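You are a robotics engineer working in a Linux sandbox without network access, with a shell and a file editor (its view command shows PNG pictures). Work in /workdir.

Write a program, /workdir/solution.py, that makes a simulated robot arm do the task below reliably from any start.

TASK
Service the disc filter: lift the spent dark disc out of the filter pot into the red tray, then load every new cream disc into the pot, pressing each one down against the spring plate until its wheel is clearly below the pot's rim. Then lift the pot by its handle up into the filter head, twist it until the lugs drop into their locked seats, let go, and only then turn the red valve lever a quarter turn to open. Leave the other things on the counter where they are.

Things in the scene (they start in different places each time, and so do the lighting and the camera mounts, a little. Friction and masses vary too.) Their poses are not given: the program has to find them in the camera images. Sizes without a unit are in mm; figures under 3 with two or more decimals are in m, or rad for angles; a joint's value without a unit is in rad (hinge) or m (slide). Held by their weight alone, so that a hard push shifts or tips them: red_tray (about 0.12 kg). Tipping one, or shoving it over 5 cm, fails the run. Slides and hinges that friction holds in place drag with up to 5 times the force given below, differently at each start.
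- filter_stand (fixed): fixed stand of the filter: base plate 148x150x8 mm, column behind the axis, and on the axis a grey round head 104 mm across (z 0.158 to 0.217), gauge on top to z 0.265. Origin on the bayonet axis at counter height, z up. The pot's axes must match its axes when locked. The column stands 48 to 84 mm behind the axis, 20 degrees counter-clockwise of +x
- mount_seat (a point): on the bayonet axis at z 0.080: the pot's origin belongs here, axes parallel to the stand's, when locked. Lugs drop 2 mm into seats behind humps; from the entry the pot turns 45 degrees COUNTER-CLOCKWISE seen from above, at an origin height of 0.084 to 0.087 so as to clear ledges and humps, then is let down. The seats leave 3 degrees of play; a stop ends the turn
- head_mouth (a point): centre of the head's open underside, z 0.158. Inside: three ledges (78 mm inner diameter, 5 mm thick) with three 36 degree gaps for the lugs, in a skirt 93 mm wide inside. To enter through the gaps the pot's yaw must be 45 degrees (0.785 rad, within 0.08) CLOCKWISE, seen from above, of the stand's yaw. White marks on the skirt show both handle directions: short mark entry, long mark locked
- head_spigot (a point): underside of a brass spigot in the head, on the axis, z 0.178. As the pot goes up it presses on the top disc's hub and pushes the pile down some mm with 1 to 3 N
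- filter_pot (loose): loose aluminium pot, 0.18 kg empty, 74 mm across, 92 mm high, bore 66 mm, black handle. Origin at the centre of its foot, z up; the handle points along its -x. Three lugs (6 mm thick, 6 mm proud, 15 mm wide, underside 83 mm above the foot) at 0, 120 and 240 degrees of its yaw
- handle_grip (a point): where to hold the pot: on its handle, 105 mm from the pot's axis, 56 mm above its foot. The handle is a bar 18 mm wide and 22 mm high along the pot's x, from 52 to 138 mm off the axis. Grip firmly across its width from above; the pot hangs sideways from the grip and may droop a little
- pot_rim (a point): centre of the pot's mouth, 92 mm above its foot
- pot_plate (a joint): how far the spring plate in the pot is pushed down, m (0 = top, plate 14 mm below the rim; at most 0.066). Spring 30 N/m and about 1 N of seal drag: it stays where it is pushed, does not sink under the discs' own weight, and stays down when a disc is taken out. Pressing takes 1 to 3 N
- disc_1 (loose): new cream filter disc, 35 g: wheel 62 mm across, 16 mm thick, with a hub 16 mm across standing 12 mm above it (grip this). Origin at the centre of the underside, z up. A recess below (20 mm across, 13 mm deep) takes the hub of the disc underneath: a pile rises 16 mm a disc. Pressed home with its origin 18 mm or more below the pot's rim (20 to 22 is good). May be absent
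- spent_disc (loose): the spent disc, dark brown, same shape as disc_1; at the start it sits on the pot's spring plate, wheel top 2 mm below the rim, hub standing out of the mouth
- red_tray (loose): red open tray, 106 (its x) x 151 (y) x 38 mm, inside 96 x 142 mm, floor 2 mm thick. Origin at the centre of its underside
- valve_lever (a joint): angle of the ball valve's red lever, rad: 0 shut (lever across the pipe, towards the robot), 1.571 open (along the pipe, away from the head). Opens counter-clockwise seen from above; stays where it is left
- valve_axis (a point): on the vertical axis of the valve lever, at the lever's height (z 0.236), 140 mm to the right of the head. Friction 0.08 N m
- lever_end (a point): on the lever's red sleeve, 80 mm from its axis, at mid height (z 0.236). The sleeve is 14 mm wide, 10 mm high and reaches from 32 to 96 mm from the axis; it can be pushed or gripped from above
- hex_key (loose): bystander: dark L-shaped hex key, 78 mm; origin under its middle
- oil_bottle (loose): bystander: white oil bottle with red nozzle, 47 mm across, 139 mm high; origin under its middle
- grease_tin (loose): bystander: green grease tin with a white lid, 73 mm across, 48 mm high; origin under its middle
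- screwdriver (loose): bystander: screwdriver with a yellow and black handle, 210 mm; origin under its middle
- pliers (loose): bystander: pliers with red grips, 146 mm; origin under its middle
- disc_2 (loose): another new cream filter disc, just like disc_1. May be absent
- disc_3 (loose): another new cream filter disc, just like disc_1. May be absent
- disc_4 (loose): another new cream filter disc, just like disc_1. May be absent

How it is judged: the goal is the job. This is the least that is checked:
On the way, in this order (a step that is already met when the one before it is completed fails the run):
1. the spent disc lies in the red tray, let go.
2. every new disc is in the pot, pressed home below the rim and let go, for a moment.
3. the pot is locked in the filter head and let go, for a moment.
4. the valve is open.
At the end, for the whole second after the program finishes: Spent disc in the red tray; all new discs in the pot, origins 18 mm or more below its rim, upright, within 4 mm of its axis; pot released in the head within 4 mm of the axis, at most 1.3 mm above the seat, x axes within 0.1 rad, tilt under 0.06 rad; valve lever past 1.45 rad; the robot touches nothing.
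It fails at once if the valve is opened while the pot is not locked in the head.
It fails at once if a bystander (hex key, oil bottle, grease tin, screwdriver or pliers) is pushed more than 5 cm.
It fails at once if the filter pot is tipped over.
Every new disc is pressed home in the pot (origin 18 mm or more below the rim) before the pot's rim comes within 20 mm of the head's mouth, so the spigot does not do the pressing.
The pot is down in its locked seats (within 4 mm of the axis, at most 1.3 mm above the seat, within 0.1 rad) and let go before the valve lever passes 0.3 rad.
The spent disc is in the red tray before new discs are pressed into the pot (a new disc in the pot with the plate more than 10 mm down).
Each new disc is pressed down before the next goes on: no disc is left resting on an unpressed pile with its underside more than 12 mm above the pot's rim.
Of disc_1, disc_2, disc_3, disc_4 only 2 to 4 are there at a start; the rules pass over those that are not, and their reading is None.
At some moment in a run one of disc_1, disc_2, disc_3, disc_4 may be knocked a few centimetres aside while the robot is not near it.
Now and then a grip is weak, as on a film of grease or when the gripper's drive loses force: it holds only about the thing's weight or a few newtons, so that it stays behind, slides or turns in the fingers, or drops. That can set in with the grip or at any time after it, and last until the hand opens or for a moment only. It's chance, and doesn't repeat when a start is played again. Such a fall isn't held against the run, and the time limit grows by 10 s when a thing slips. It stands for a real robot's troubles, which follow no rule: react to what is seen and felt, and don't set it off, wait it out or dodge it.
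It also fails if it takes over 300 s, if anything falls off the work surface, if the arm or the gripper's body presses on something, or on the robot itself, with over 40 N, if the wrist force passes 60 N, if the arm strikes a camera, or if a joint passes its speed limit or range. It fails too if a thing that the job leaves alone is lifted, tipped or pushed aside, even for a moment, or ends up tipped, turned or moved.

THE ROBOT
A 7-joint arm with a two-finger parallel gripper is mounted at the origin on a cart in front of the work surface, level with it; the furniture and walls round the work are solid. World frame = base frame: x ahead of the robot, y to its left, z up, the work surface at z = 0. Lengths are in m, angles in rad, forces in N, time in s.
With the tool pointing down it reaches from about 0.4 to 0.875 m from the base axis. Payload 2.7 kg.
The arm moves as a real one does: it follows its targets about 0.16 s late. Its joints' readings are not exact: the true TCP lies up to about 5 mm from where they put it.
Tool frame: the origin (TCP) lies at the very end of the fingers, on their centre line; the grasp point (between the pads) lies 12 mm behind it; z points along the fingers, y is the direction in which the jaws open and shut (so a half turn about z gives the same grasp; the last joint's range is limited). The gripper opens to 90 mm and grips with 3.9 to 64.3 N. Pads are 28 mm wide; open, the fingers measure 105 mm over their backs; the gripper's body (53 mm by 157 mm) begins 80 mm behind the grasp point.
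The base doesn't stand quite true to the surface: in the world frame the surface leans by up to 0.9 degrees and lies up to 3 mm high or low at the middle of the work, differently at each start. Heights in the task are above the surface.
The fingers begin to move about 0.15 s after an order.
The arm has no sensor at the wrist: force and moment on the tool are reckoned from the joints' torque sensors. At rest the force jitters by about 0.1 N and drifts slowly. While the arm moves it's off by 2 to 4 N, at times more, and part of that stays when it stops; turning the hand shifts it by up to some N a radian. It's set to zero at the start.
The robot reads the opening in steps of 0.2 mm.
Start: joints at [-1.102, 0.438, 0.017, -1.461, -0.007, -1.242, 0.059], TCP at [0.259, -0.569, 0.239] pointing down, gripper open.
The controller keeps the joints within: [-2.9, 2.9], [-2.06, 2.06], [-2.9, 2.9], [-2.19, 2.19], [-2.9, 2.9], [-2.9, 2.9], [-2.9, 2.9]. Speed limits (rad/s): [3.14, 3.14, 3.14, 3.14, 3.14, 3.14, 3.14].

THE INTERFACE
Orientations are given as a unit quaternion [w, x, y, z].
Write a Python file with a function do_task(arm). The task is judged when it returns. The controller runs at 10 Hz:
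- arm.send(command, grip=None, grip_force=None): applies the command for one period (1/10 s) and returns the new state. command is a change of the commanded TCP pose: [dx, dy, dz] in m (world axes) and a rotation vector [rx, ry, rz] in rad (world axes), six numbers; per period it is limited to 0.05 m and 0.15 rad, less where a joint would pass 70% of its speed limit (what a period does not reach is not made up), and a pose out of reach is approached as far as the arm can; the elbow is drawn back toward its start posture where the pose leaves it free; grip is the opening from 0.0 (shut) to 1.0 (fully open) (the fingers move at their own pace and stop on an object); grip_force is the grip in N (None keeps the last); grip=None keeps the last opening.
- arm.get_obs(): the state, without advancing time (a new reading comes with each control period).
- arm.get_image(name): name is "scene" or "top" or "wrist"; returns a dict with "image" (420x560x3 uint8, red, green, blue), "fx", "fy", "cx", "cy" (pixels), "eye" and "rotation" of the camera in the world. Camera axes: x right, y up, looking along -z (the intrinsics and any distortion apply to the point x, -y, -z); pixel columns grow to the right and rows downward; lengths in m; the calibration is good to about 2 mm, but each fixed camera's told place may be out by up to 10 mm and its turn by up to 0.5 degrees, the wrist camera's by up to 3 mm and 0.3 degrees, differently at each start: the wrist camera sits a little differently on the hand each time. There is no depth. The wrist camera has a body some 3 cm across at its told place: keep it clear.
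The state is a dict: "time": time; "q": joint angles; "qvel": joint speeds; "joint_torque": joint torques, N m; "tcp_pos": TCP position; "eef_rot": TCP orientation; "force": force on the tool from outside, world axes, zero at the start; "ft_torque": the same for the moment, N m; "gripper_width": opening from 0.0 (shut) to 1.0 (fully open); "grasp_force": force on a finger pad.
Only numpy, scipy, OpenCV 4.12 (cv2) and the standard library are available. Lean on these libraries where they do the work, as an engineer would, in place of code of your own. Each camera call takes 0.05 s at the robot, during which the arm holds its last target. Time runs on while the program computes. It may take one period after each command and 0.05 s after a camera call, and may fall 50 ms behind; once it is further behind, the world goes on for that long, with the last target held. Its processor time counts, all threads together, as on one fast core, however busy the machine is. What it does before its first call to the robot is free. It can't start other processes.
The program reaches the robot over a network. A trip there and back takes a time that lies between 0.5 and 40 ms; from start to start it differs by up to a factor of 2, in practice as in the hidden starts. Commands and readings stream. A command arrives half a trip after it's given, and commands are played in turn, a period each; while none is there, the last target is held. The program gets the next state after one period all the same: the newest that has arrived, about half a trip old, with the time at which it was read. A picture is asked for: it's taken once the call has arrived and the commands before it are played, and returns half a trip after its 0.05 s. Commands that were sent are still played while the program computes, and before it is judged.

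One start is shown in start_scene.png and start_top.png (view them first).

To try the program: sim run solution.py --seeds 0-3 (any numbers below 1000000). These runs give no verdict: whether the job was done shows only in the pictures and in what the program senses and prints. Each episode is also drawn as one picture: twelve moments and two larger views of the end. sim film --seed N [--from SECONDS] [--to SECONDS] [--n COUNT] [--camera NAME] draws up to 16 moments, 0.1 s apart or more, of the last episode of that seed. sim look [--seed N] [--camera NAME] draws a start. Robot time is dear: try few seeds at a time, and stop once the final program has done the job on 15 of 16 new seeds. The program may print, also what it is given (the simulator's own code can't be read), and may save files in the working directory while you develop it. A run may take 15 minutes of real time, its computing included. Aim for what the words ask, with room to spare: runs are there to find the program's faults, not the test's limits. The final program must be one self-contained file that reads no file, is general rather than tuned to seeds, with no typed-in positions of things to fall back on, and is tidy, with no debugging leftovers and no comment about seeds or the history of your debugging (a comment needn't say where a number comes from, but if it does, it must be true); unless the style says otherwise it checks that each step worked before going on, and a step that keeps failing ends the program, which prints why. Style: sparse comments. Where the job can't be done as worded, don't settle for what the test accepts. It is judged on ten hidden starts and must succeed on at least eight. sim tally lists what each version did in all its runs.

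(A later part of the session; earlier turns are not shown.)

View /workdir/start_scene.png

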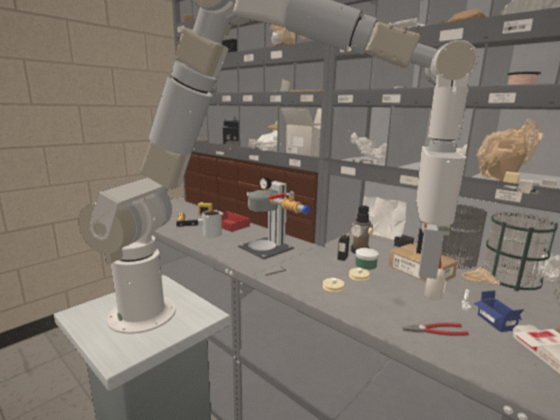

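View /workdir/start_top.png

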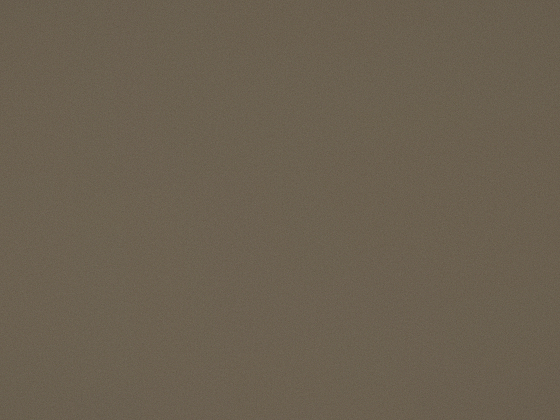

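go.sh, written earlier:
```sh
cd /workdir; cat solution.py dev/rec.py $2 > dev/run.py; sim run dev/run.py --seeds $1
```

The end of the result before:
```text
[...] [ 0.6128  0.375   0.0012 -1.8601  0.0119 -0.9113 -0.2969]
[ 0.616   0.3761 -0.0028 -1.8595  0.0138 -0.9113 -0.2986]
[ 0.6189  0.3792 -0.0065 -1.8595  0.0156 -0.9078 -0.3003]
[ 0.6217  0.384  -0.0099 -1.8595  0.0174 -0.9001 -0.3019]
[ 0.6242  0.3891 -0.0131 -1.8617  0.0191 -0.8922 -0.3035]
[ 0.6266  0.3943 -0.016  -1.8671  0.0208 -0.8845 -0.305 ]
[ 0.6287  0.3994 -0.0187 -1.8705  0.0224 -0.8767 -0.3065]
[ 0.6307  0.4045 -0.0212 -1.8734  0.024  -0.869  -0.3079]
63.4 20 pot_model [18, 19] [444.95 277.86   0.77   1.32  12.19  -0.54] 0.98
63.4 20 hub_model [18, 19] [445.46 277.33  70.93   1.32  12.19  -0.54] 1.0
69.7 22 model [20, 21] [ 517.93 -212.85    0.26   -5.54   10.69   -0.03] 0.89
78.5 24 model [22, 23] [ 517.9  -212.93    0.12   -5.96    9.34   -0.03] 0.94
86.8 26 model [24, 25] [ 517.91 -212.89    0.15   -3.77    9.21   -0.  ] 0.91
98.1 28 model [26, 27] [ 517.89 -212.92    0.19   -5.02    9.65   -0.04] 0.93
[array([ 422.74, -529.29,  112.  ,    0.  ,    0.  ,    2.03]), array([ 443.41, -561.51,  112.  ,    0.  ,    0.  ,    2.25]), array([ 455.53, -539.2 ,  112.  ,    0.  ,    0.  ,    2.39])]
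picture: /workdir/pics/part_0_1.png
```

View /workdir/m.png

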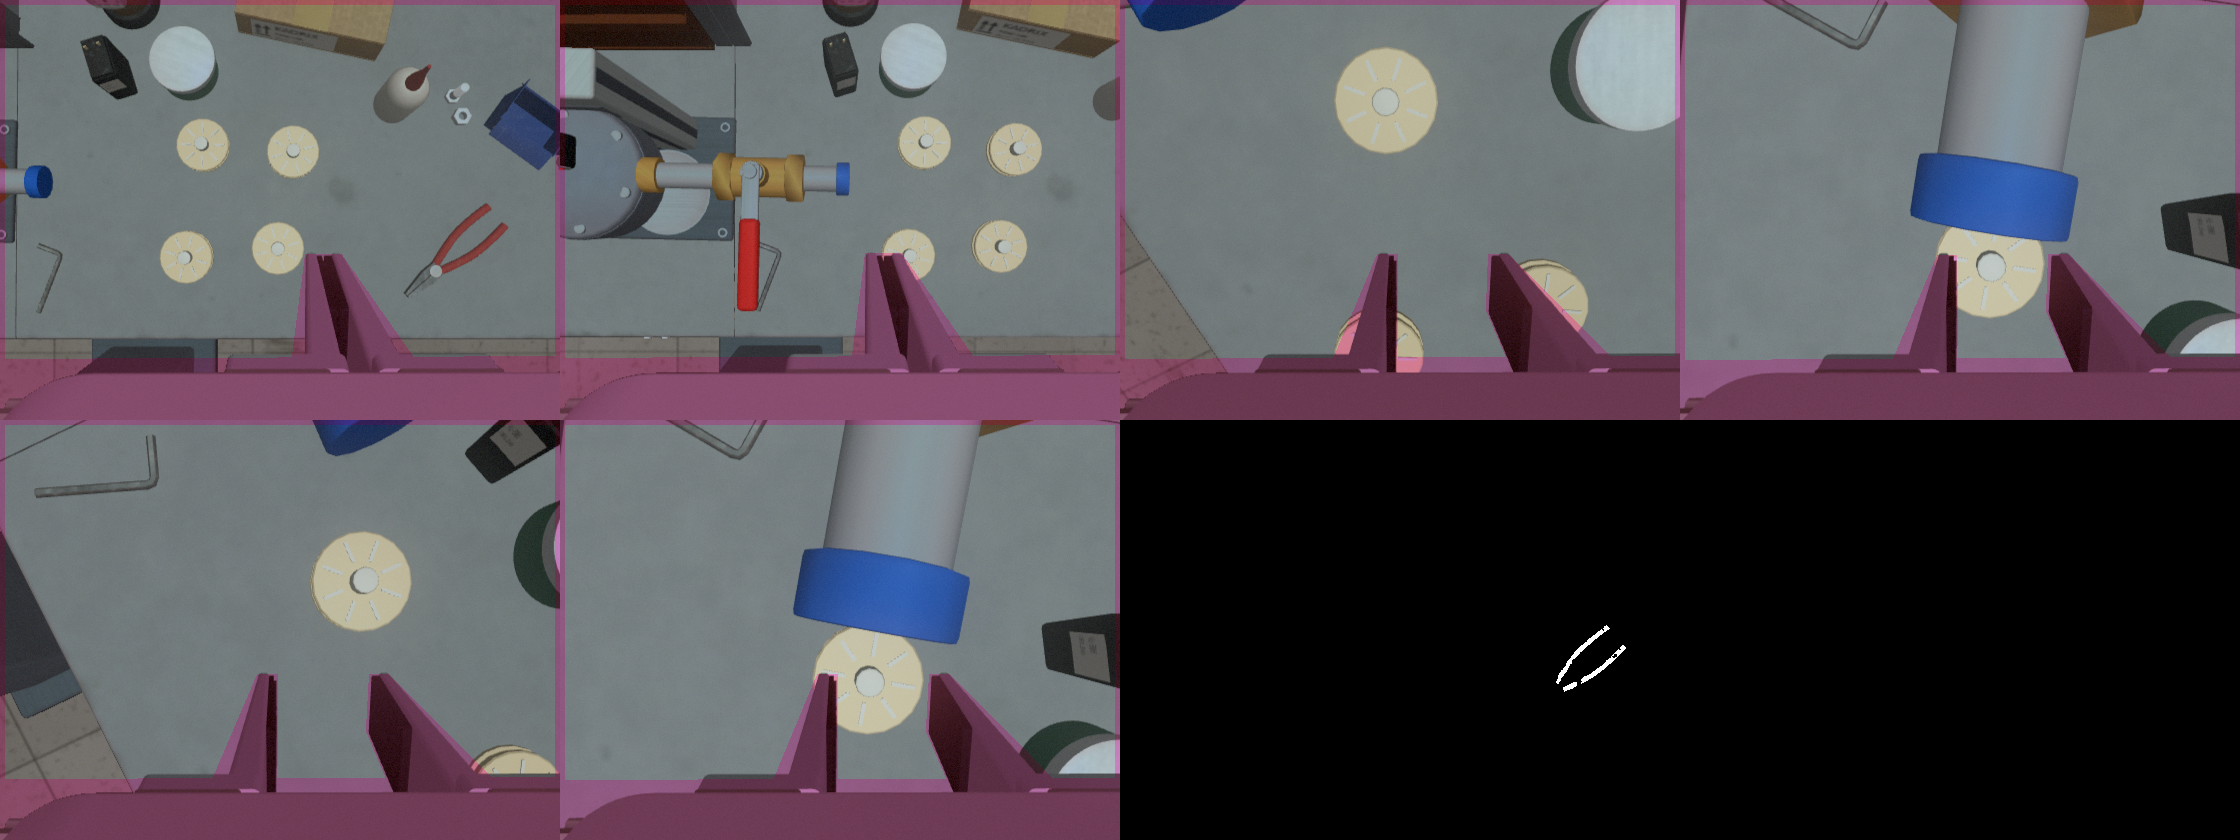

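```bash
cd /workdir; python3 - <<'E'
import sys;sys.path[:0]=['/workdir/dev']
from ed import Ed
a=open('/workdir/solution.py').read()
def between(x,y): return a[a.index(x):a.index(y)]
with Ed() as rep:
    rep(between("# Spheres (x, y","BODY_SPH"),'''# Spheres (x, y, z, radius) in the tool frame that enclose the fingers, a held disc, the camera's
# line of sight, and the gripper and wrist.
FINGER_SPHERES = [(0, y, z, 0.017) for y in (-0.015, 0.015) for z in (-0.015, -0.045, -0.075)]
DISC_SPHERES = [(0.021 * np.cos(a), 0.021 * np.sin(a), 0.011, 0.011) for a in np.arange(6) * np.pi / 3]
SIGHT_SPHERES = [(0.052, -0.014, -0.12, 0.015), (0.035, -0.009, -0.07, 0.015)]
''')
    rep("def clearance(self, poses, fingers=True):","def clearance(self, poses, extra=FINGER_SPHERES):")
    rep("self.body + FINGER_SPHERES * fingers","self.body + extra")
    rep("self.clearance(poses, fingers=False)","self.clearance(poses, SIGHT_SPHERES)")
    rep(between("        needed = min(0.03","    def aimed_at"),'''        extra = FINGER_SPHERES + DISC_SPHERES * self.robot.holding
        needed = min(0.025, self.clearance([start], extra), self.clearance([goal], extra)) - 0.003
        lowest = 0.03 if norm((goal - start)[:2, 3]) < 0.02 else 0.135 if self.robot.holding else 0.1
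        options = []
        for height in np.arange(lowest, 0.37, 0.02):
            lifted = [raised(corner, max(height - corner[2, 3], 0)) for corner in corners]
            path = smooth_path([start, *lifted, goal], 0.36, 1.2, 8)
            room = self.clearance(path, extra)
            options.append((min(room, needed) - 0.02 * height, room, path))
            if room >= needed:
                break
        _, room, path = max(options, key=lambda option: option[0])
        if room < min(needed, 0) or room == 0:
            raise Failure("there is no clear way for the hand")
        self.robot.run(path)

'''.replace("room < min(needed, 0) or room == 0","room < min(needed, 0)"))
    rep("(r > 2.0 * g) & (b > 0.7 * g)","(r > 1.55 * g) & (b > 0.78 * g)")
    rep('''        grasp, hover, _ = self.roomiest(lambda yaw, tilt: [base @ hand((0, 0, WHEEL_TOP + z + 0.012 * abs(tilt)), yaw, tilt)
                                                           for z in (0.003, 0.019, 0.06)], 0.5, (0, 0.12, -0.12, -0.24, -0.36))
        robot.open(0.034, 1)
        robot.move(raised(hover, 0.03), hover, speed=0.15)
''','''
        def descent(yaw, tilt):
            tips = WHEEL_TOP + 0.003 + 0.012 * abs(tilt)
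            return [base @ hand((0, 0, tips + z), yaw, tilt) for z in (0, 0.016, 0.05, 0.09, 0.13)]

        grasp, hover, above = self.roomiest(descent, 0.5, (0, 0.12, -0.12, -0.24, -0.36))[:3]
        robot.open(0.034, 1)
        self.travel(above)
        robot.move(hover, speed=0.15)
''')
    rep('''            robot.move(raised(robot.target, max(0.135 - robot.target[2, 3], 0)), over, raised(low, 0.012), speed=0.2)
''','''            self.travel(over)
            robot.move(raised(low, 0.012), speed=0.2)
''')
    rep(between("        robot.move(disc_at(0.04), speed=0.15)","        except Slip:\n            if robot.pose"),'''        # A joint sticks for a second when it reverses; the run-up lets that pass above the rim.
        robot.move(disc_at(0.04), speed=0.15)
        robot.settle(0.001)
        try:
            robot.feel(disc_at(-PRESS_DEPTH), speed=0.019, limit=10)
''')
    rep(between("            # A joint sticks when it reverses, so","            if not (entered"),'''            robot.move(self.in_head(UNDER_HEAD_Z, ENTRY_YAW) @ to_tool, speed=0.06)
            robot.settle(0.001)
            entered = robot.feel(self.in_head(TURN_Z, ENTRY_YAW) @ to_tool, speed=0.012, limit=12)
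''')
E
cat > dev/plan.py <<'E'
import sys;sys.path[:0]=['/workdir/dev','/workdir']
from an import *
for k in (10,4310,5517):
    L=load(k);vs=views(L)[1:6]
    print(k,[show(b)[:2] for v in vs for b in v.bars("red", 0.112, (0.01, 0.04), (0.008, 0.022))],[show(b)[[0,1,5]] for v in vs for b in v.bars("red", 0.038, (0.14, 0.185), (0.095, 0.13))],len(lever_candidates(vs,.236)))
class Rb:
    holding=False
    def __init__(s):s.mins=[]
    def open(s,*a):s.holding=False
    def run(s,p):s.mins.append((J.clearance(p),min(map(reach_margin,p))));s.target=p[-1]
    def move(s,*p,**k):s.run(smooth_path([s.target,*p],.2,1,6))
    def feel(s,*p,**k):s.move(*p);return True
    def settle(s,*a):pass
    def grip(s,*a):s.holding=True
    def look(s):return None
J=Job.__new__(Job);J.__dict__.update(L['state']);J.mount=vs[0].mount;J.body=BODY_SPHERES+[(*J.mount[:3,3],.02)]
import solution
J.measure_disc=lambda v,c,p:upright(p)
solution.spot_discs=lambda v,c,n,*a:[n]
print('stand',show(J.stand),'pot',show(J.pot))
for x in np.arange(.62,.33,-.03):
    row=''
    for y in np.arange(.28,-.5,-.03):
        J.robot=Rb();J.robot.target=J.beside_pot()
        try:
            p=J.counter(np.array([x,y]));d=J.inspect('cream',p)
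            if d is None: row+='  p ';continue
            J.pick_disc(d);J.travel(J.beside_pot());m=np.min(J.robot.mins,0)
            row+=f'{min(m[0]*1e3,99):3.0f}'+('r' if m[1]<-.008 else ' ')
        except Failure as e: row+='  - ' if 'room' in str(e) else '  w '
    print(f'{x:.2f}',row)
print('    ',''.join(f'{y*100:3.0f} ' for y in np.arange(.28,-.5,-.03)))
E
time OMP_NUM_THREADS=1 python3 dev/plan.py
```

```text
10 [array([ 605.16, -504.05])] [array([587.62, 320.05,   1.52]), array([587.52, 319.32,   1.52])] 4
4310 [] [array([581.9 , 324.33,   1.61]), array([582.63, 324.74,   1.6 ])] 4
5517 [array([ 606.66, -514.25])] [array([585.03, 392.27,   1.59]), array([585.04, 392.82,   1.59])] 6
stand [518.11  -1.98   0.14  10.51  -6.84   0.07] pot [517.63  -2.84  80.36  10.71  -6.05  -0.27]
0.62   w   w   w   w   w   -   -   -   -   -   -   -   -   -   -   -   -   -   -   -   -   -   -   -   -   w   - 
0.59  14  14  14  14  12   w   2   -   -   -   -   -   -   -   -   -   -   -   6  14  11  11   w  13   w -13   - 
0.56  14  14  14  14  11  13 -17   -   -   -   -   -   -   -   -   -   -   w  11  11  11   w   w   w   w   w -13 
0.53  12  12  12  12  14  14   w   -   -   -   -   -   -   -   -   -   -   w  14  14   w   w   w   w   w   w   w 
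0.50   w   w   w   w   w  14  14   w   -   -   -   -   -   -   -   -   -   5  13  11   w   w   w   w   w   w   w 
0.47   w   w   0   0   0  -3  -5   w   -   -   -   -   -   -   -   -   -  -9  11   w  -9   w   w   w  -9   w   w 
0.44   w   w   6   6   7  11   6   7   3   -   -   -   -   -   -   -   -  10  12   w  -9   w   w   w  -9   w   w 
0.41   w   w   w   w   w   w   w   w  -6   -   -   -   2   -   -   w   w  14  13   w  -9   w   w   w  -9  -9   w 
0.38   w   w   w   w   w   w   w   0  -2   -   -   3   0   -   -  -7   w  14  14  -9  -9   w   w   w  -9   w   w 
0.35   w   w   w   w   w   w   4   7  11   5   5  13   8   -   -   2  -8   w   w  -9   w   w   w  -9  -8   w   w 
      28  25  22  19  16  13  10   7   4   1  -2  -5  -8 -11 -14 -17 -20 -23 -26 -29 -32 -35 -38 -41 -44 -47 -50 

real	0m18.474s
user	0m18.289s
sys	0m0.192s
```

```bash
cd /workdir; sed -i "s/^import solution/J.pot=upright((.44,.3,.002),-.6)\nimport solution/" dev/plan.py; OMP_NUM_THREADS=1 python3 dev/plan.py | tail -12; python3 - <<'E'
import sys;sys.path[:0]=['/workdir/dev','/workdir']
from an import *
v=views(load(4310))[1];I=cv2.blur(v.image,(3,3))
for u in ((415,84),(418,80),(422,75),(426,70),(400,100),(350,20),(110,5)): print(u,I[u[1],u[0]])
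print([show(b) for b in v.bars('red',.112,(0,1),(0,1))])
E
```

```text
stand [518.11  -1.98   0.14  10.51  -6.84   0.07] pot [440.  300.    2.    0.    0.   -0.6]
0.62   w   w   w   w   w   -   -   -   -   -   -   -   -   -   -   -   -   -   -   -   -   -   -   -   -   w   - 
0.59  23  23  23  23  12   w   2   -   -   -   -   -   -   -   -   -   -   -   6  14  23  23  23  13   w -12   - 
0.56  27  29  34  34  11  20 -15   -   -   -   -   -   -   -   -   -   -   w  18  11  27  34  34  29  24   8 -13 
0.53  19  19  24  36  26  23  -1   -   -   -   -   -   -   -   -   -   -   w  22  31  33  35  35  25  30  20  23 
0.50  -6   6  25  25  26  20  23 -14   -   -   -   -   -   -   -   -   -   w  24  26  35  35  35  35  32  28  33 
0.47   p -14  12  27  33  27  27  -2   -   -   -   -   -   -   -   -   -   0  26  27  33  36  36  36  37  37  37 
0.44   p   p   8  26  40  30  25  10   3   -   -   -   -   -   -   -   -  10  24  28  28  29  29  28  28  27  27 
0.41   p -14  19  30  49  30  24  24   2   -   -   -   4   -   -   w  18  26  29  31  30  29  28  27  27  27  28 
0.38  -7  11  30  36  53  48  27  20  14   -   -   3   0   -   -   4  20  24  22  23  24  22  21  20  20  20  21 
0.35  23  39  47  56  58  58  38  26  19   5   6  13   8   -   -   2r 23r 25r 27r 28r 27r 26r 24r 22r 26r 24r 23 
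      28  25  22  19  16  13  10   7   4   1  -2  -5  -8 -11 -14 -17 -20 -23 -26 -29 -32 -35 -38 -41 -44 -47 -50 
(415, 84) [59.4411 37.8889 37.0335]
(418, 80) [58.624  37.7778 36.0589]
(422, 75) [58.8283 37.2222 34.8407]
(426, 70) [58.5219 38.1111 37.2771]
(400, 100) [102.9495 101.8889  96.8474]
(350, 20) [112.4478 102.7778  78.2088]
(110, 5) [68.9394 69.2222 67.6104]
[array([ 438.8 , -553.77,  112.  ,    0.  ,    0.  ,    2.18]), array([ 455.7 , -539.02,  112.  ,    0.  ,    0.  ,    2.39])]
```

```bash
cd /workdir; python3 - <<'E'
import sys;sys.path[:0]=['/workdir/dev']
from ed import Ed
with Ed() as rep:
    rep('''(r > 1.55 * g) & (b > 0.78 * g) & (r > 0.35 * level)
''','''(r > 1.7 * g) & (b > 0.75 * g) & (r > 0.3 * level)
        elif colour == "dull red":
            found = (r > 1.3 * g) & (b > 0.82 * g) & (r > 0.3 * level)
''')
    rep('''        self.bottles = [nozzle[:2, 3] for view in views for nozzle in view.bars("red", 0.112, (0.01, 0.04), (0.008, 0.022))
                        if nozzle[0, 3] > self.stand[0, 3]]
''','''        nozzles = [bar[:2, 3] for view in views for bar in view.bars("dull red", 0.112, (0.01, 0.045), (0.008, 0.024))]
        self.bottles = [xy for xy in nozzles if norm(xy - self.tray[:2, 3]) > 0.15]
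''')
    rep("corner[0, 3] = min(corner[0, 3], self.stand[0, 3] - 0.088)","corner[0, 3] = self.stand[0, 3] - 0.09")
    rep('''        extra = FINGER_SPHERES + DISC_SPHERES * self.robot.holding
        needed = min(0.025, self.clearance([start], extra), self.clearance([goal], extra)) - 0.003
''','''        extra = FINGER_SPHERES + DISC_SPHERES * self.robot.holding

        def room_along(poses):
            return min(self.clearance(poses, extra), min(map(reach_margin, poses)) + 0.022)

        needed = min(room_along([start, goal]), 0.025) - 0.003
''')
    rep("room = self.clearance(path, extra)","room = room_along(path)")
E
sed -i 's/v.bars("red", 0.112, (0.01, 0.04), (0.008, 0.022))/v.bars("dull red", 0.112, (0.01, 0.045), (0.008, 0.024))/' dev/plan.py; OMP_NUM_THREADS=1 python3 dev/plan.py
time bash dev/go.sh 1,3,5 | tee dev/out.txt; python3 dev/an.py $(grep -oP 'log \K\d+' dev/out.txt) | grep -v survey
```

```text
10 [array([ 605.16, -504.54])] [array([587.58, 320.08,   1.52]), array([587.36, 319.41,   1.52])] 4
4310 [array([ 607.33, -500.22]), array([643.86, -42.52]), array([642.96, 127.54]), array([643.99, 270.69]), array([643.2 , 341.59]), array([645.38, 311.6 ]), array([646.31, 393.2 ]), array([646.95, 456.48]), array([647.17, 425.58]), array([646.09, 478.95])] [array([581.75, 324.52,   1.61]), array([582.78, 324.85,   1.6 ])] 4
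5517 [array([ 608.79, -513.18])] [array([585.23, 392.24,   1.6 ]), array([585.09, 392.76,   1.59])] 6
stand [518.11  -1.98   0.14  10.51  -6.84   0.07] pot [440.  300.    2.    0.    0.   -0.6]
0.62   w   w   w   w   w   -   -   -   -   -   -   -   -   -   -   -   -   -   -   -   -   -   -   -   -   w   - 
0.59  23  23  23  23  12   w   2   -   -   -   -   -   -   -   -   -   -   -   6  14  23  23  23  13   w -12   - 
0.56  27  29  34  34  11  20 -15   -   -   -   -   -   -   -   -   -   -   w  18  11  27  34  34  29  24   8 -13 
0.53  19  19  24  36  26  23  -1   -   -   -   -   -   -   -   -   -   -   w  22  31  33  35  35  25  30  20  23 
0.50  -6   6  25  25  26  20  23 -14   -   -   -   -   -   -   -   -   -   w  24  26  35  35  35  35  32  28  33 
0.47   p -14  12  27  33  27  27  -2   -   -   -   -   -   -   -   -   -   0  26  27  33  35  35  35  35  35  35 
0.44   p   p   8  26  40  30  25  10   3   -   -   -   -   -   -   -   -  10  24  31  35  35  35  35  35  35  35 
0.41   p -14  19  30  49  30  24  24   2   -   -   -   4   -   -   w  18  27  29  35  35  35  35  35  35  35  35 
0.38  -7  11  30  36  53  48  27  20  14   -   -   3   0   -   -   4  20  24  27  35  35  35  35  35  35  35  35 
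0.35  23  39  47  56  58  58  38  26  19   5   6  13   8   -   -   2  25  26  35  35  35  35  35  35  35  35  35 
      28  25  22  19  16  13  10   7   4   1  -2  -5  -8 -11 -14 -17 -20 -23 -26 -29 -32 -35 -38 -41 -44 -47 -50 
seed 1: ran (219.12 s, 2.66 s of it while the program computed)
  peaks (forces smoothed over 0.04 s; joint_speed as a share of its limit): {'wrist_N': 22.52, 'joint_speed': 0.64}
  printed:
     10.0 s  find the things: done
     25.3 s  calibrate: done
     39.6 s  take out the spent disc: done
             disc 22.0 mm below the rim, 0.6 mm off the axis
     64.0 s  load disc 1 of 4: done
             disc 22.5 mm below the rim, 1.2 mm off the axis
     91.4 s  load disc 2 of 4: done
             disc 22.0 mm below the rim, 0.6 mm off the axis
    116.4 s  load disc 3 of 4: done
             disc 21.9 mm below the rim, 0.6 mm off the axis
    141.6 s  load disc 4 of 4: done
    152.2 s  lock the pot: the grip has gone weak
    172.6 s  lock the pot: the pot has moved in the fingers
             pot 0.6 mm above its seat, turned -0.001 rad from it
    202.7 s  lock the pot: done
             lever at 1.56 rad
    217.7 s  open the valve: done
    log 4310
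seed 3: ran (152.02 s, 2.88 s of it while the program computed)
  peaks (forces smoothed over 0.04 s; joint_speed as a share of its limit): {'wrist_N': 4.66, 'joint_speed': 0.64}
  printed:
      9.4 s  find the things: done
     24.4 s  calibrate: done
     38.9 s  take out the spent disc: done
     64.8 s  load disc 1 of 3: no new disc to be seen in the pot
    100.7 s  load disc 1 of 3: no new disc to be seen in the pot
    136.5 s  load disc 1 of 3: no new disc to be seen in the pot
    149.4 s  load disc 1 of 3: cannot find the disc the right way up
    Stopped, could not load disc 1 of 3: cannot find the disc the right way up
    log 3297
seed 5: ran (23.57 s, 2.64 s of it while the program computed)
  peaks (forces smoothed over 0.04 s; joint_speed as a share of its limit): {'wrist_N': 1.2, 'joint_speed': 0.29}
  printed:
      9.4 s  find the things: 0 new discs in sight
     19.9 s  find the things: 0 new discs in sight
    Stopped, could not find the things: 0 new discs in sight
    log 3702
seed 1 drawn, picture: /workdir/pics/film_14_1.png
seed 3 drawn, picture: /workdir/pics/film_14_3.png
seed 5 drawn, picture: /workdir/pics/film_14_5.png
3 run
== 4310 cal [ 2.8 -1.   0.1  0.7 -0.2  3.1  1.1 -2.2 -0.3  2.   4.3] stand [505.21  29.11   0.55  -0.94   7.94  -0.03] tray [580.79 326.4    1.61] bottles [[0.605, -0.495], [0.64, -0.038], [0.639, 0.131], [0.643, 0.481]]
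 q [('abou', 0.89), ('hand', 0.89)]
  32s True F2 lat0.4/0.1 | 37s True F2 lat1.1/0.6 | 48s True F2 lat0.9/0.9 | 56s True F3 lat2.3/0.1 | 74s True F3 lat0.3/0.1 | 83s True F5 lat2.4/0.1 | 99s True F2 lat0.4/0.2 | 109s True F4 lat2.3/0.1 | 124s True F3 lat0.3/0.1 | 134s True F4 lat2.3/0.1 | 149s True F4 lat0.6/0.1 | 152s True F2 lat1.2/1.2 | 159s True F2 lat0.3/0.1 | 170s True F15 lat2.1/2.1 | 180s True F2 lat0.5/0.1 | 189s True F3 lat1.4/0.3 | 193s True F6 lat2.9/2.9 | 197s True F5 lat1.4/0.2 | 207s True F4 lat1.0/1.0 | 210s True F10 lat0.3/0.3
  |q|max [1.14 0.73 0.45 2.17 0.43 1.56 2.56]
== 3297 cal [ 0.4  0.1  0.9  1.   1.2  2.1  1.1 -2.2 -0.2  2.   4.4] stand [495.36  30.11  -1.03   3.86 -19.11  -0.09] tray [585.03 368.89   1.49] bottles [[0.614, -0.492]]
 q []
  31s True F2 lat0.3/0.2 | 36s True F3 lat0.7/0.3 | 48s True F3 lat2.1/0.4 | 57s True F4 lat2.2/0.1 | 84s True F2 lat0.3/0.2 | 93s True F4 lat2.4/0.1 | 120s True F4 lat0.3/0.2 | 129s True F4 lat2.4/0.1
  |q|max [1.1  0.75 0.47 2.16 0.42 1.39 2.18]
== 3702 cal [0.] stand [494.25  24.64   1.75  10.25  -3.4   -0.12] tray [586.18 364.89   1.57] bottles [[0.605, -0.506]]
 q [('stan', 0.49), ('stan', 0.49), ('pot_', 0.9), ('pot_', 0.9), ('pot_', 0.08), ('pot_', 0.14), ('pot_', 0.07), ('pot_', 0.39), ('pot_', 0.22), ('pot_', 0.29), ('pot_', 0.28), ('pot_', 0.23), ('pot_', 0.31), ('pot_', 0.2), ('pot_', 0.24), ('pot_', 0.26), ('pot_', 0.23), ('pot_', 0.32), ('pot_', 0.22)]
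  
  |q|max [1.1  0.44 0.44 1.9  0.28 1.39 0.98]

real	3m37.488s
user	0m0.021s
sys	0m0.017s
```

```bash
cd /workdir; python3 - <<'E'
import sys;sys.path[:0]=['/workdir/dev','/workdir']
from an import *
out=[]
L=load(3297);vs=views(L)
for v in (vs[1],vs[15],vs[18],vs[19]): out+=[overlay(v,None,None,s=1),np.dstack([v.mask('cream')*255]*3)]
for v in (vs[18],vs[19]):
    u=v.project(apply(L['state']['pot'],[(.018,.004,.087),(0,0,.099),(-.01,.018,.087)])).astype(int);print([cv2.blur(v.image,(3,3))[b,a] for a,b in u],np.median(L['ims'][v is vs[19] and 19 or 18][0]['image'][-15:,150:450].reshape(-1,3),0))
L=load(3702);vs=views(L)
for f in L['fits'][:4]:print(f[1],show(f[3]),show(f[4]),f[5])
v=vs[1];out+=[overlay(v,None,None,s=1),np.dstack([v.mask('cream')*255]*3),overlay(vs[3],stand_model,L['state']['stand'],s=1),overlay(vs[2],stand_model,L['state']['stand'],s=1)]
print(cv2.blur(v.image,(3,3))[150,280:320:4])
mont(out,n=4)
E
```

View /workdir/m.png

```text
[array([179.8942, 175.6875, 148.8783], dtype=float32), array([178.5185, 183.6124, 178.4445], dtype=float32), array([180.7408, 178.1431, 154.9312], dtype=float32)] [77. 73. 70.]
[array([190.283 , 184.7309, 161.8362], dtype=float32), array([190.7084, 193.5802, 191.8665], dtype=float32), array([196.1329, 190.8148, 170.0156], dtype=float32)] [78. 75. 71.]
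stand_model [ 332.8  -240.3     0.      0.      0.      3.02] [ 345.99 -243.98    2.09   -6.94   12.55    3.02] 0.3670886075949367
stand_model [493.88  22.07   0.     0.     0.    -0.12] [494.16  24.34   1.57   9.26  -3.42  -0.12] 0.9700598802395209
stand_model [ 335.36 -241.44    0.      0.      0.      3.03] [ 335.46 -243.      1.11   -8.24   -2.9     3.03] 0.5074626865671642
stand_model [494.12  22.35   0.     0.     0.    -0.11] [494.16  24.34   1.57   9.29  -3.42  -0.12] 0.9700598802395209
[[101.1494 109.4471 125.4259]
 [167.7854 177.8929 176.1019]
 [169.3447 182.0812 194.3981]
 [170.4882 183.5141 185.0093]
 [170.1763 183.2936 184.4074]
 [170.0724 183.6243 185.6111]
 [170.1763 183.1834 185.7315]
 [169.8645 182.963  183.6852]
 [167.9933 180.6484 189.2222]
 [170.3843 183.6243 183.9259]]
```

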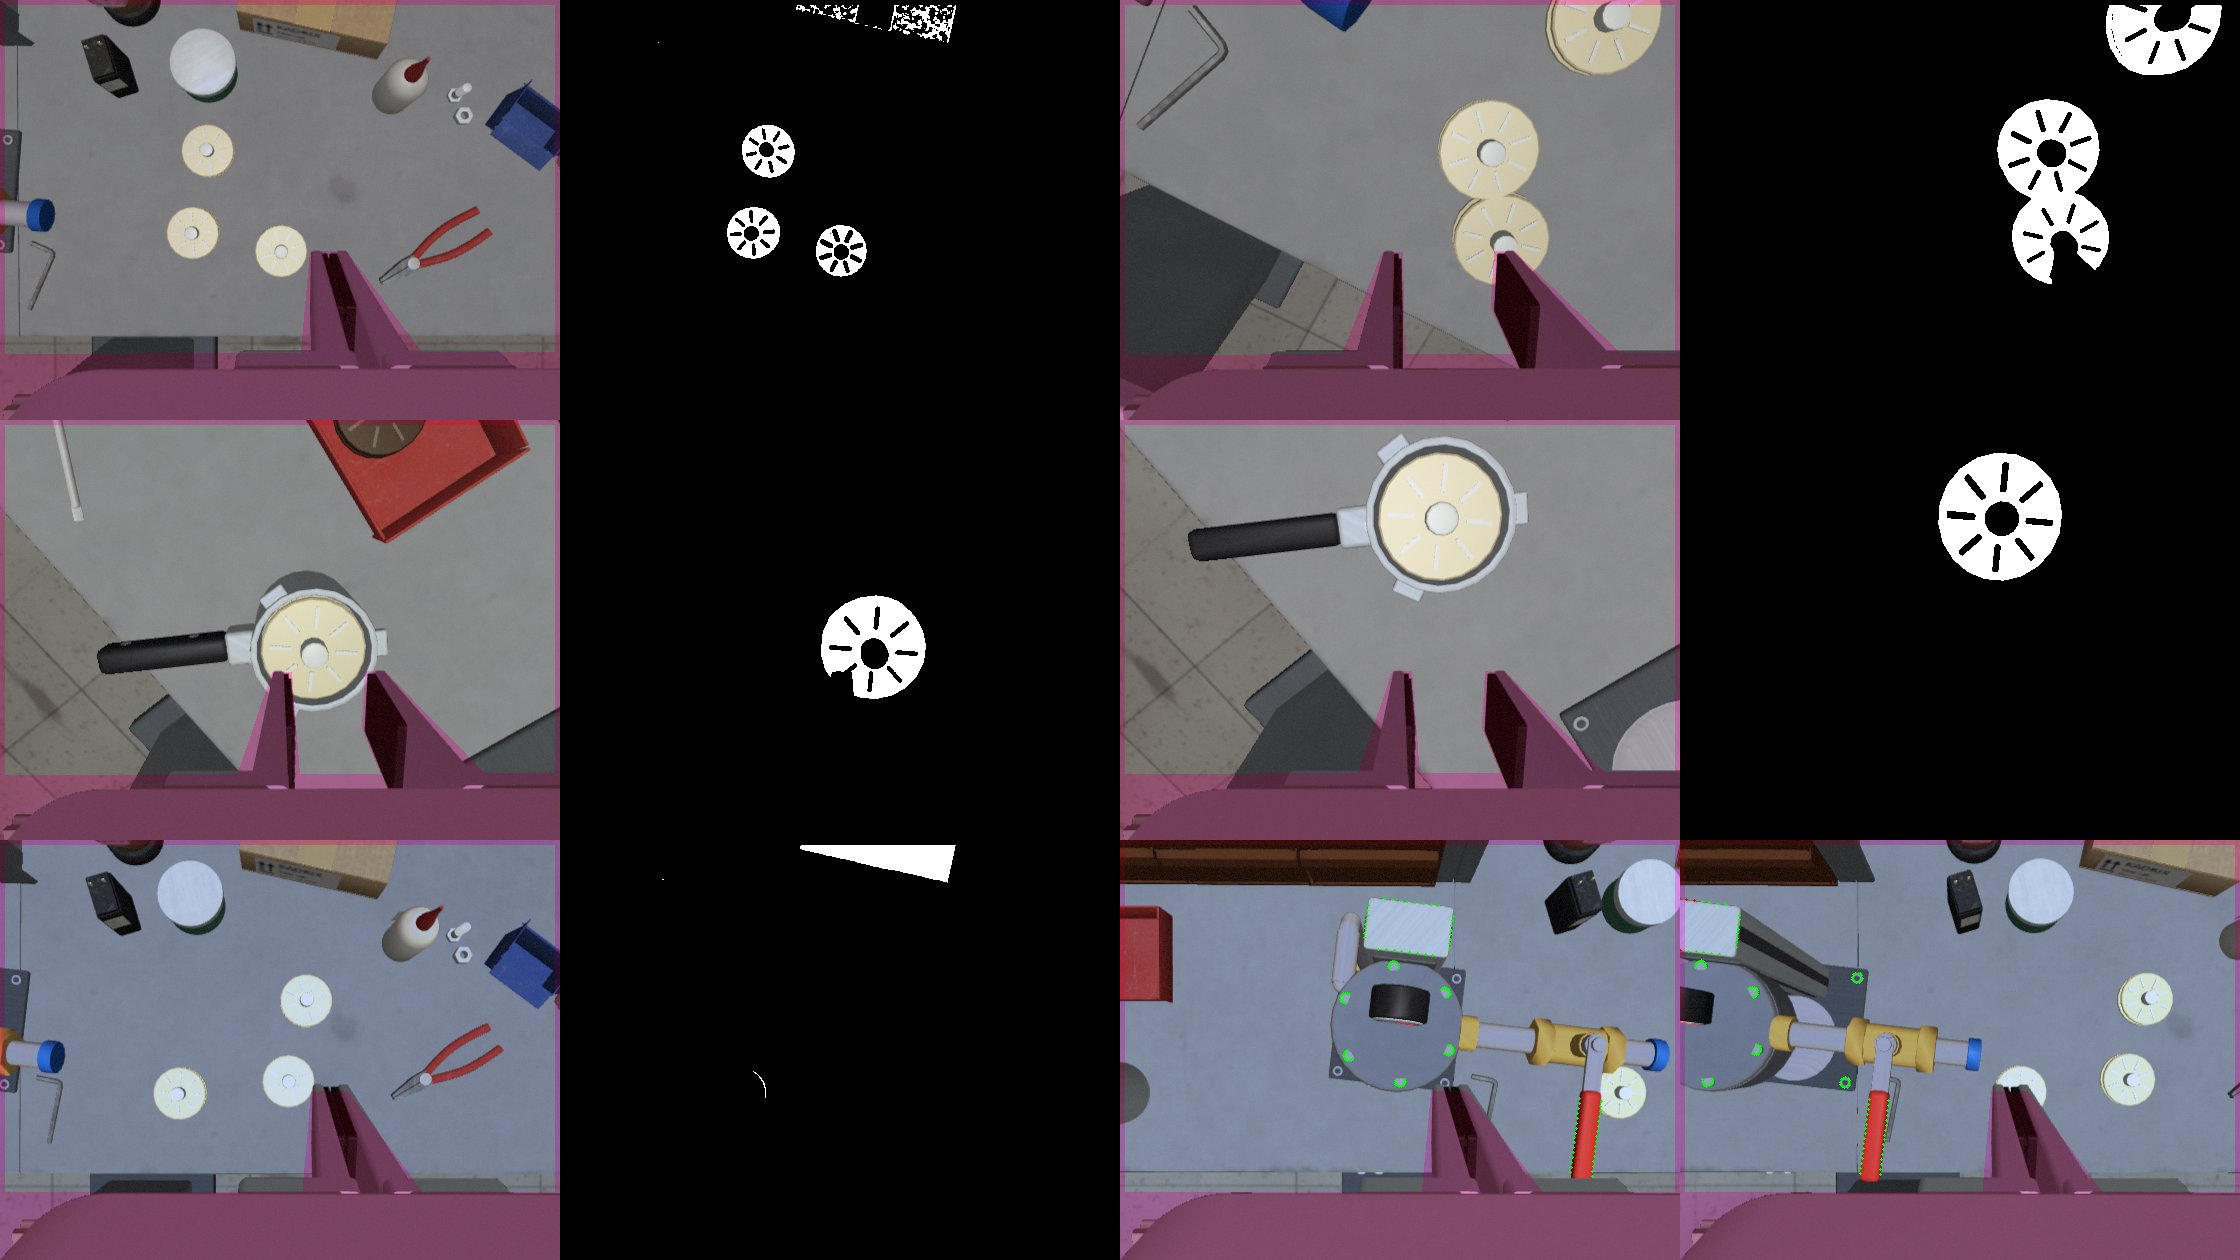

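```bash
cd /workdir; for s in $(seq 28 63); do sim look --seed $s --camera wrist; done > dev/looks.txt; python3 - <<'E'
import sys;sys.path[:0]=['/workdir/dev','/workdir']
from an import *
fs=[f'pics/look_{i}.png' for i in range(13,61,2)]+[l.split()[-1] for l in open('dev/looks.txt')]
out=[]
for s,f in zip(range(4,64),fs):
    im=cv2.imread(f);c=im[240:370,0:130].copy();cv2.putText(c,str(s),(2,14),0,.5,(0,0,255),1);out.append(cv2.resize(c,None,fx=1.4,fy=1.4))
mont(out,n=12)
L=load(10);vs=views(L)
for k in (10,4310,3297,5517):
  L=load(k);vs=views(L);obs=[(f[4],[vs[i] for i in f[2]]) for f in L['fits'] if f[1]=='model' and f[0]>12 and f[5]>.85]
  def mk(d):
    def m(eye):
        top=arc((0,0,d[1]),d[0],circle(64),(.6,.6,-.5));low=arc((0,0,d[3]),d[2],circle(64),(.6,.6,-.5))
        return top,low[(low[:,:2]@eye[:2])/.0308-.0308>.2*eye[2]]
    return m
  d=np.array([.0303,.0156,.0303,.0045]);d0=d.copy()
  for it in range(3):
    E=[]
    for pose,V in obs:
      for v in V:
        eye=apply(inv(pose),v.eye)
        for part in (0,1):
            rows=mk(d)(eye)[part]
            if len(rows): e=find_edges(v,lambda _:rows,pose,2);E.append((part,pose,e))
    def f(x):
        r=[]
        for part,pose,e in E:
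            P=e.points.copy();P[:,:2]*=x[2*part]/d[2*part];P[:,2]=x[2*part+1];r.append(edge_errors([e._replace(points=P)],pose))
        return np.concatenate(r+[(x-d0)*100])
    r=least_squares(f,d,loss='cauchy',f_scale=.5,x_scale=1e-3);d=r.x
  print(k,d*1e3,np.median(abs(r.fun)),[sum(len(e.points) for p,_,e in E if p==q)/max(1,sum(e.expected for p,_,e in E if p==q)) for q in (0,1)])
E
```

View /workdir/m.png

```text
10 [30.5438 15.4811 30.5345  3.9193] 0.3201551466949989 [np.float64(0.981042654028436), np.float64(1.0)]
4310 [30.596  15.3984 30.9055  5.5367] 0.2632968361842804 [np.float64(0.9929742388758782), np.float64(1.0)]
3297 [30.4829 15.4412 30.6265  4.1361] 0.2513133777051292 [np.float64(0.9819364161849711), np.float64(1.0)]
5517 [30.53   15.3045 30.6137  4.5209] 0.30461314702883596 [np.float64(0.9953271028037384), np.float64(1.0)]
```

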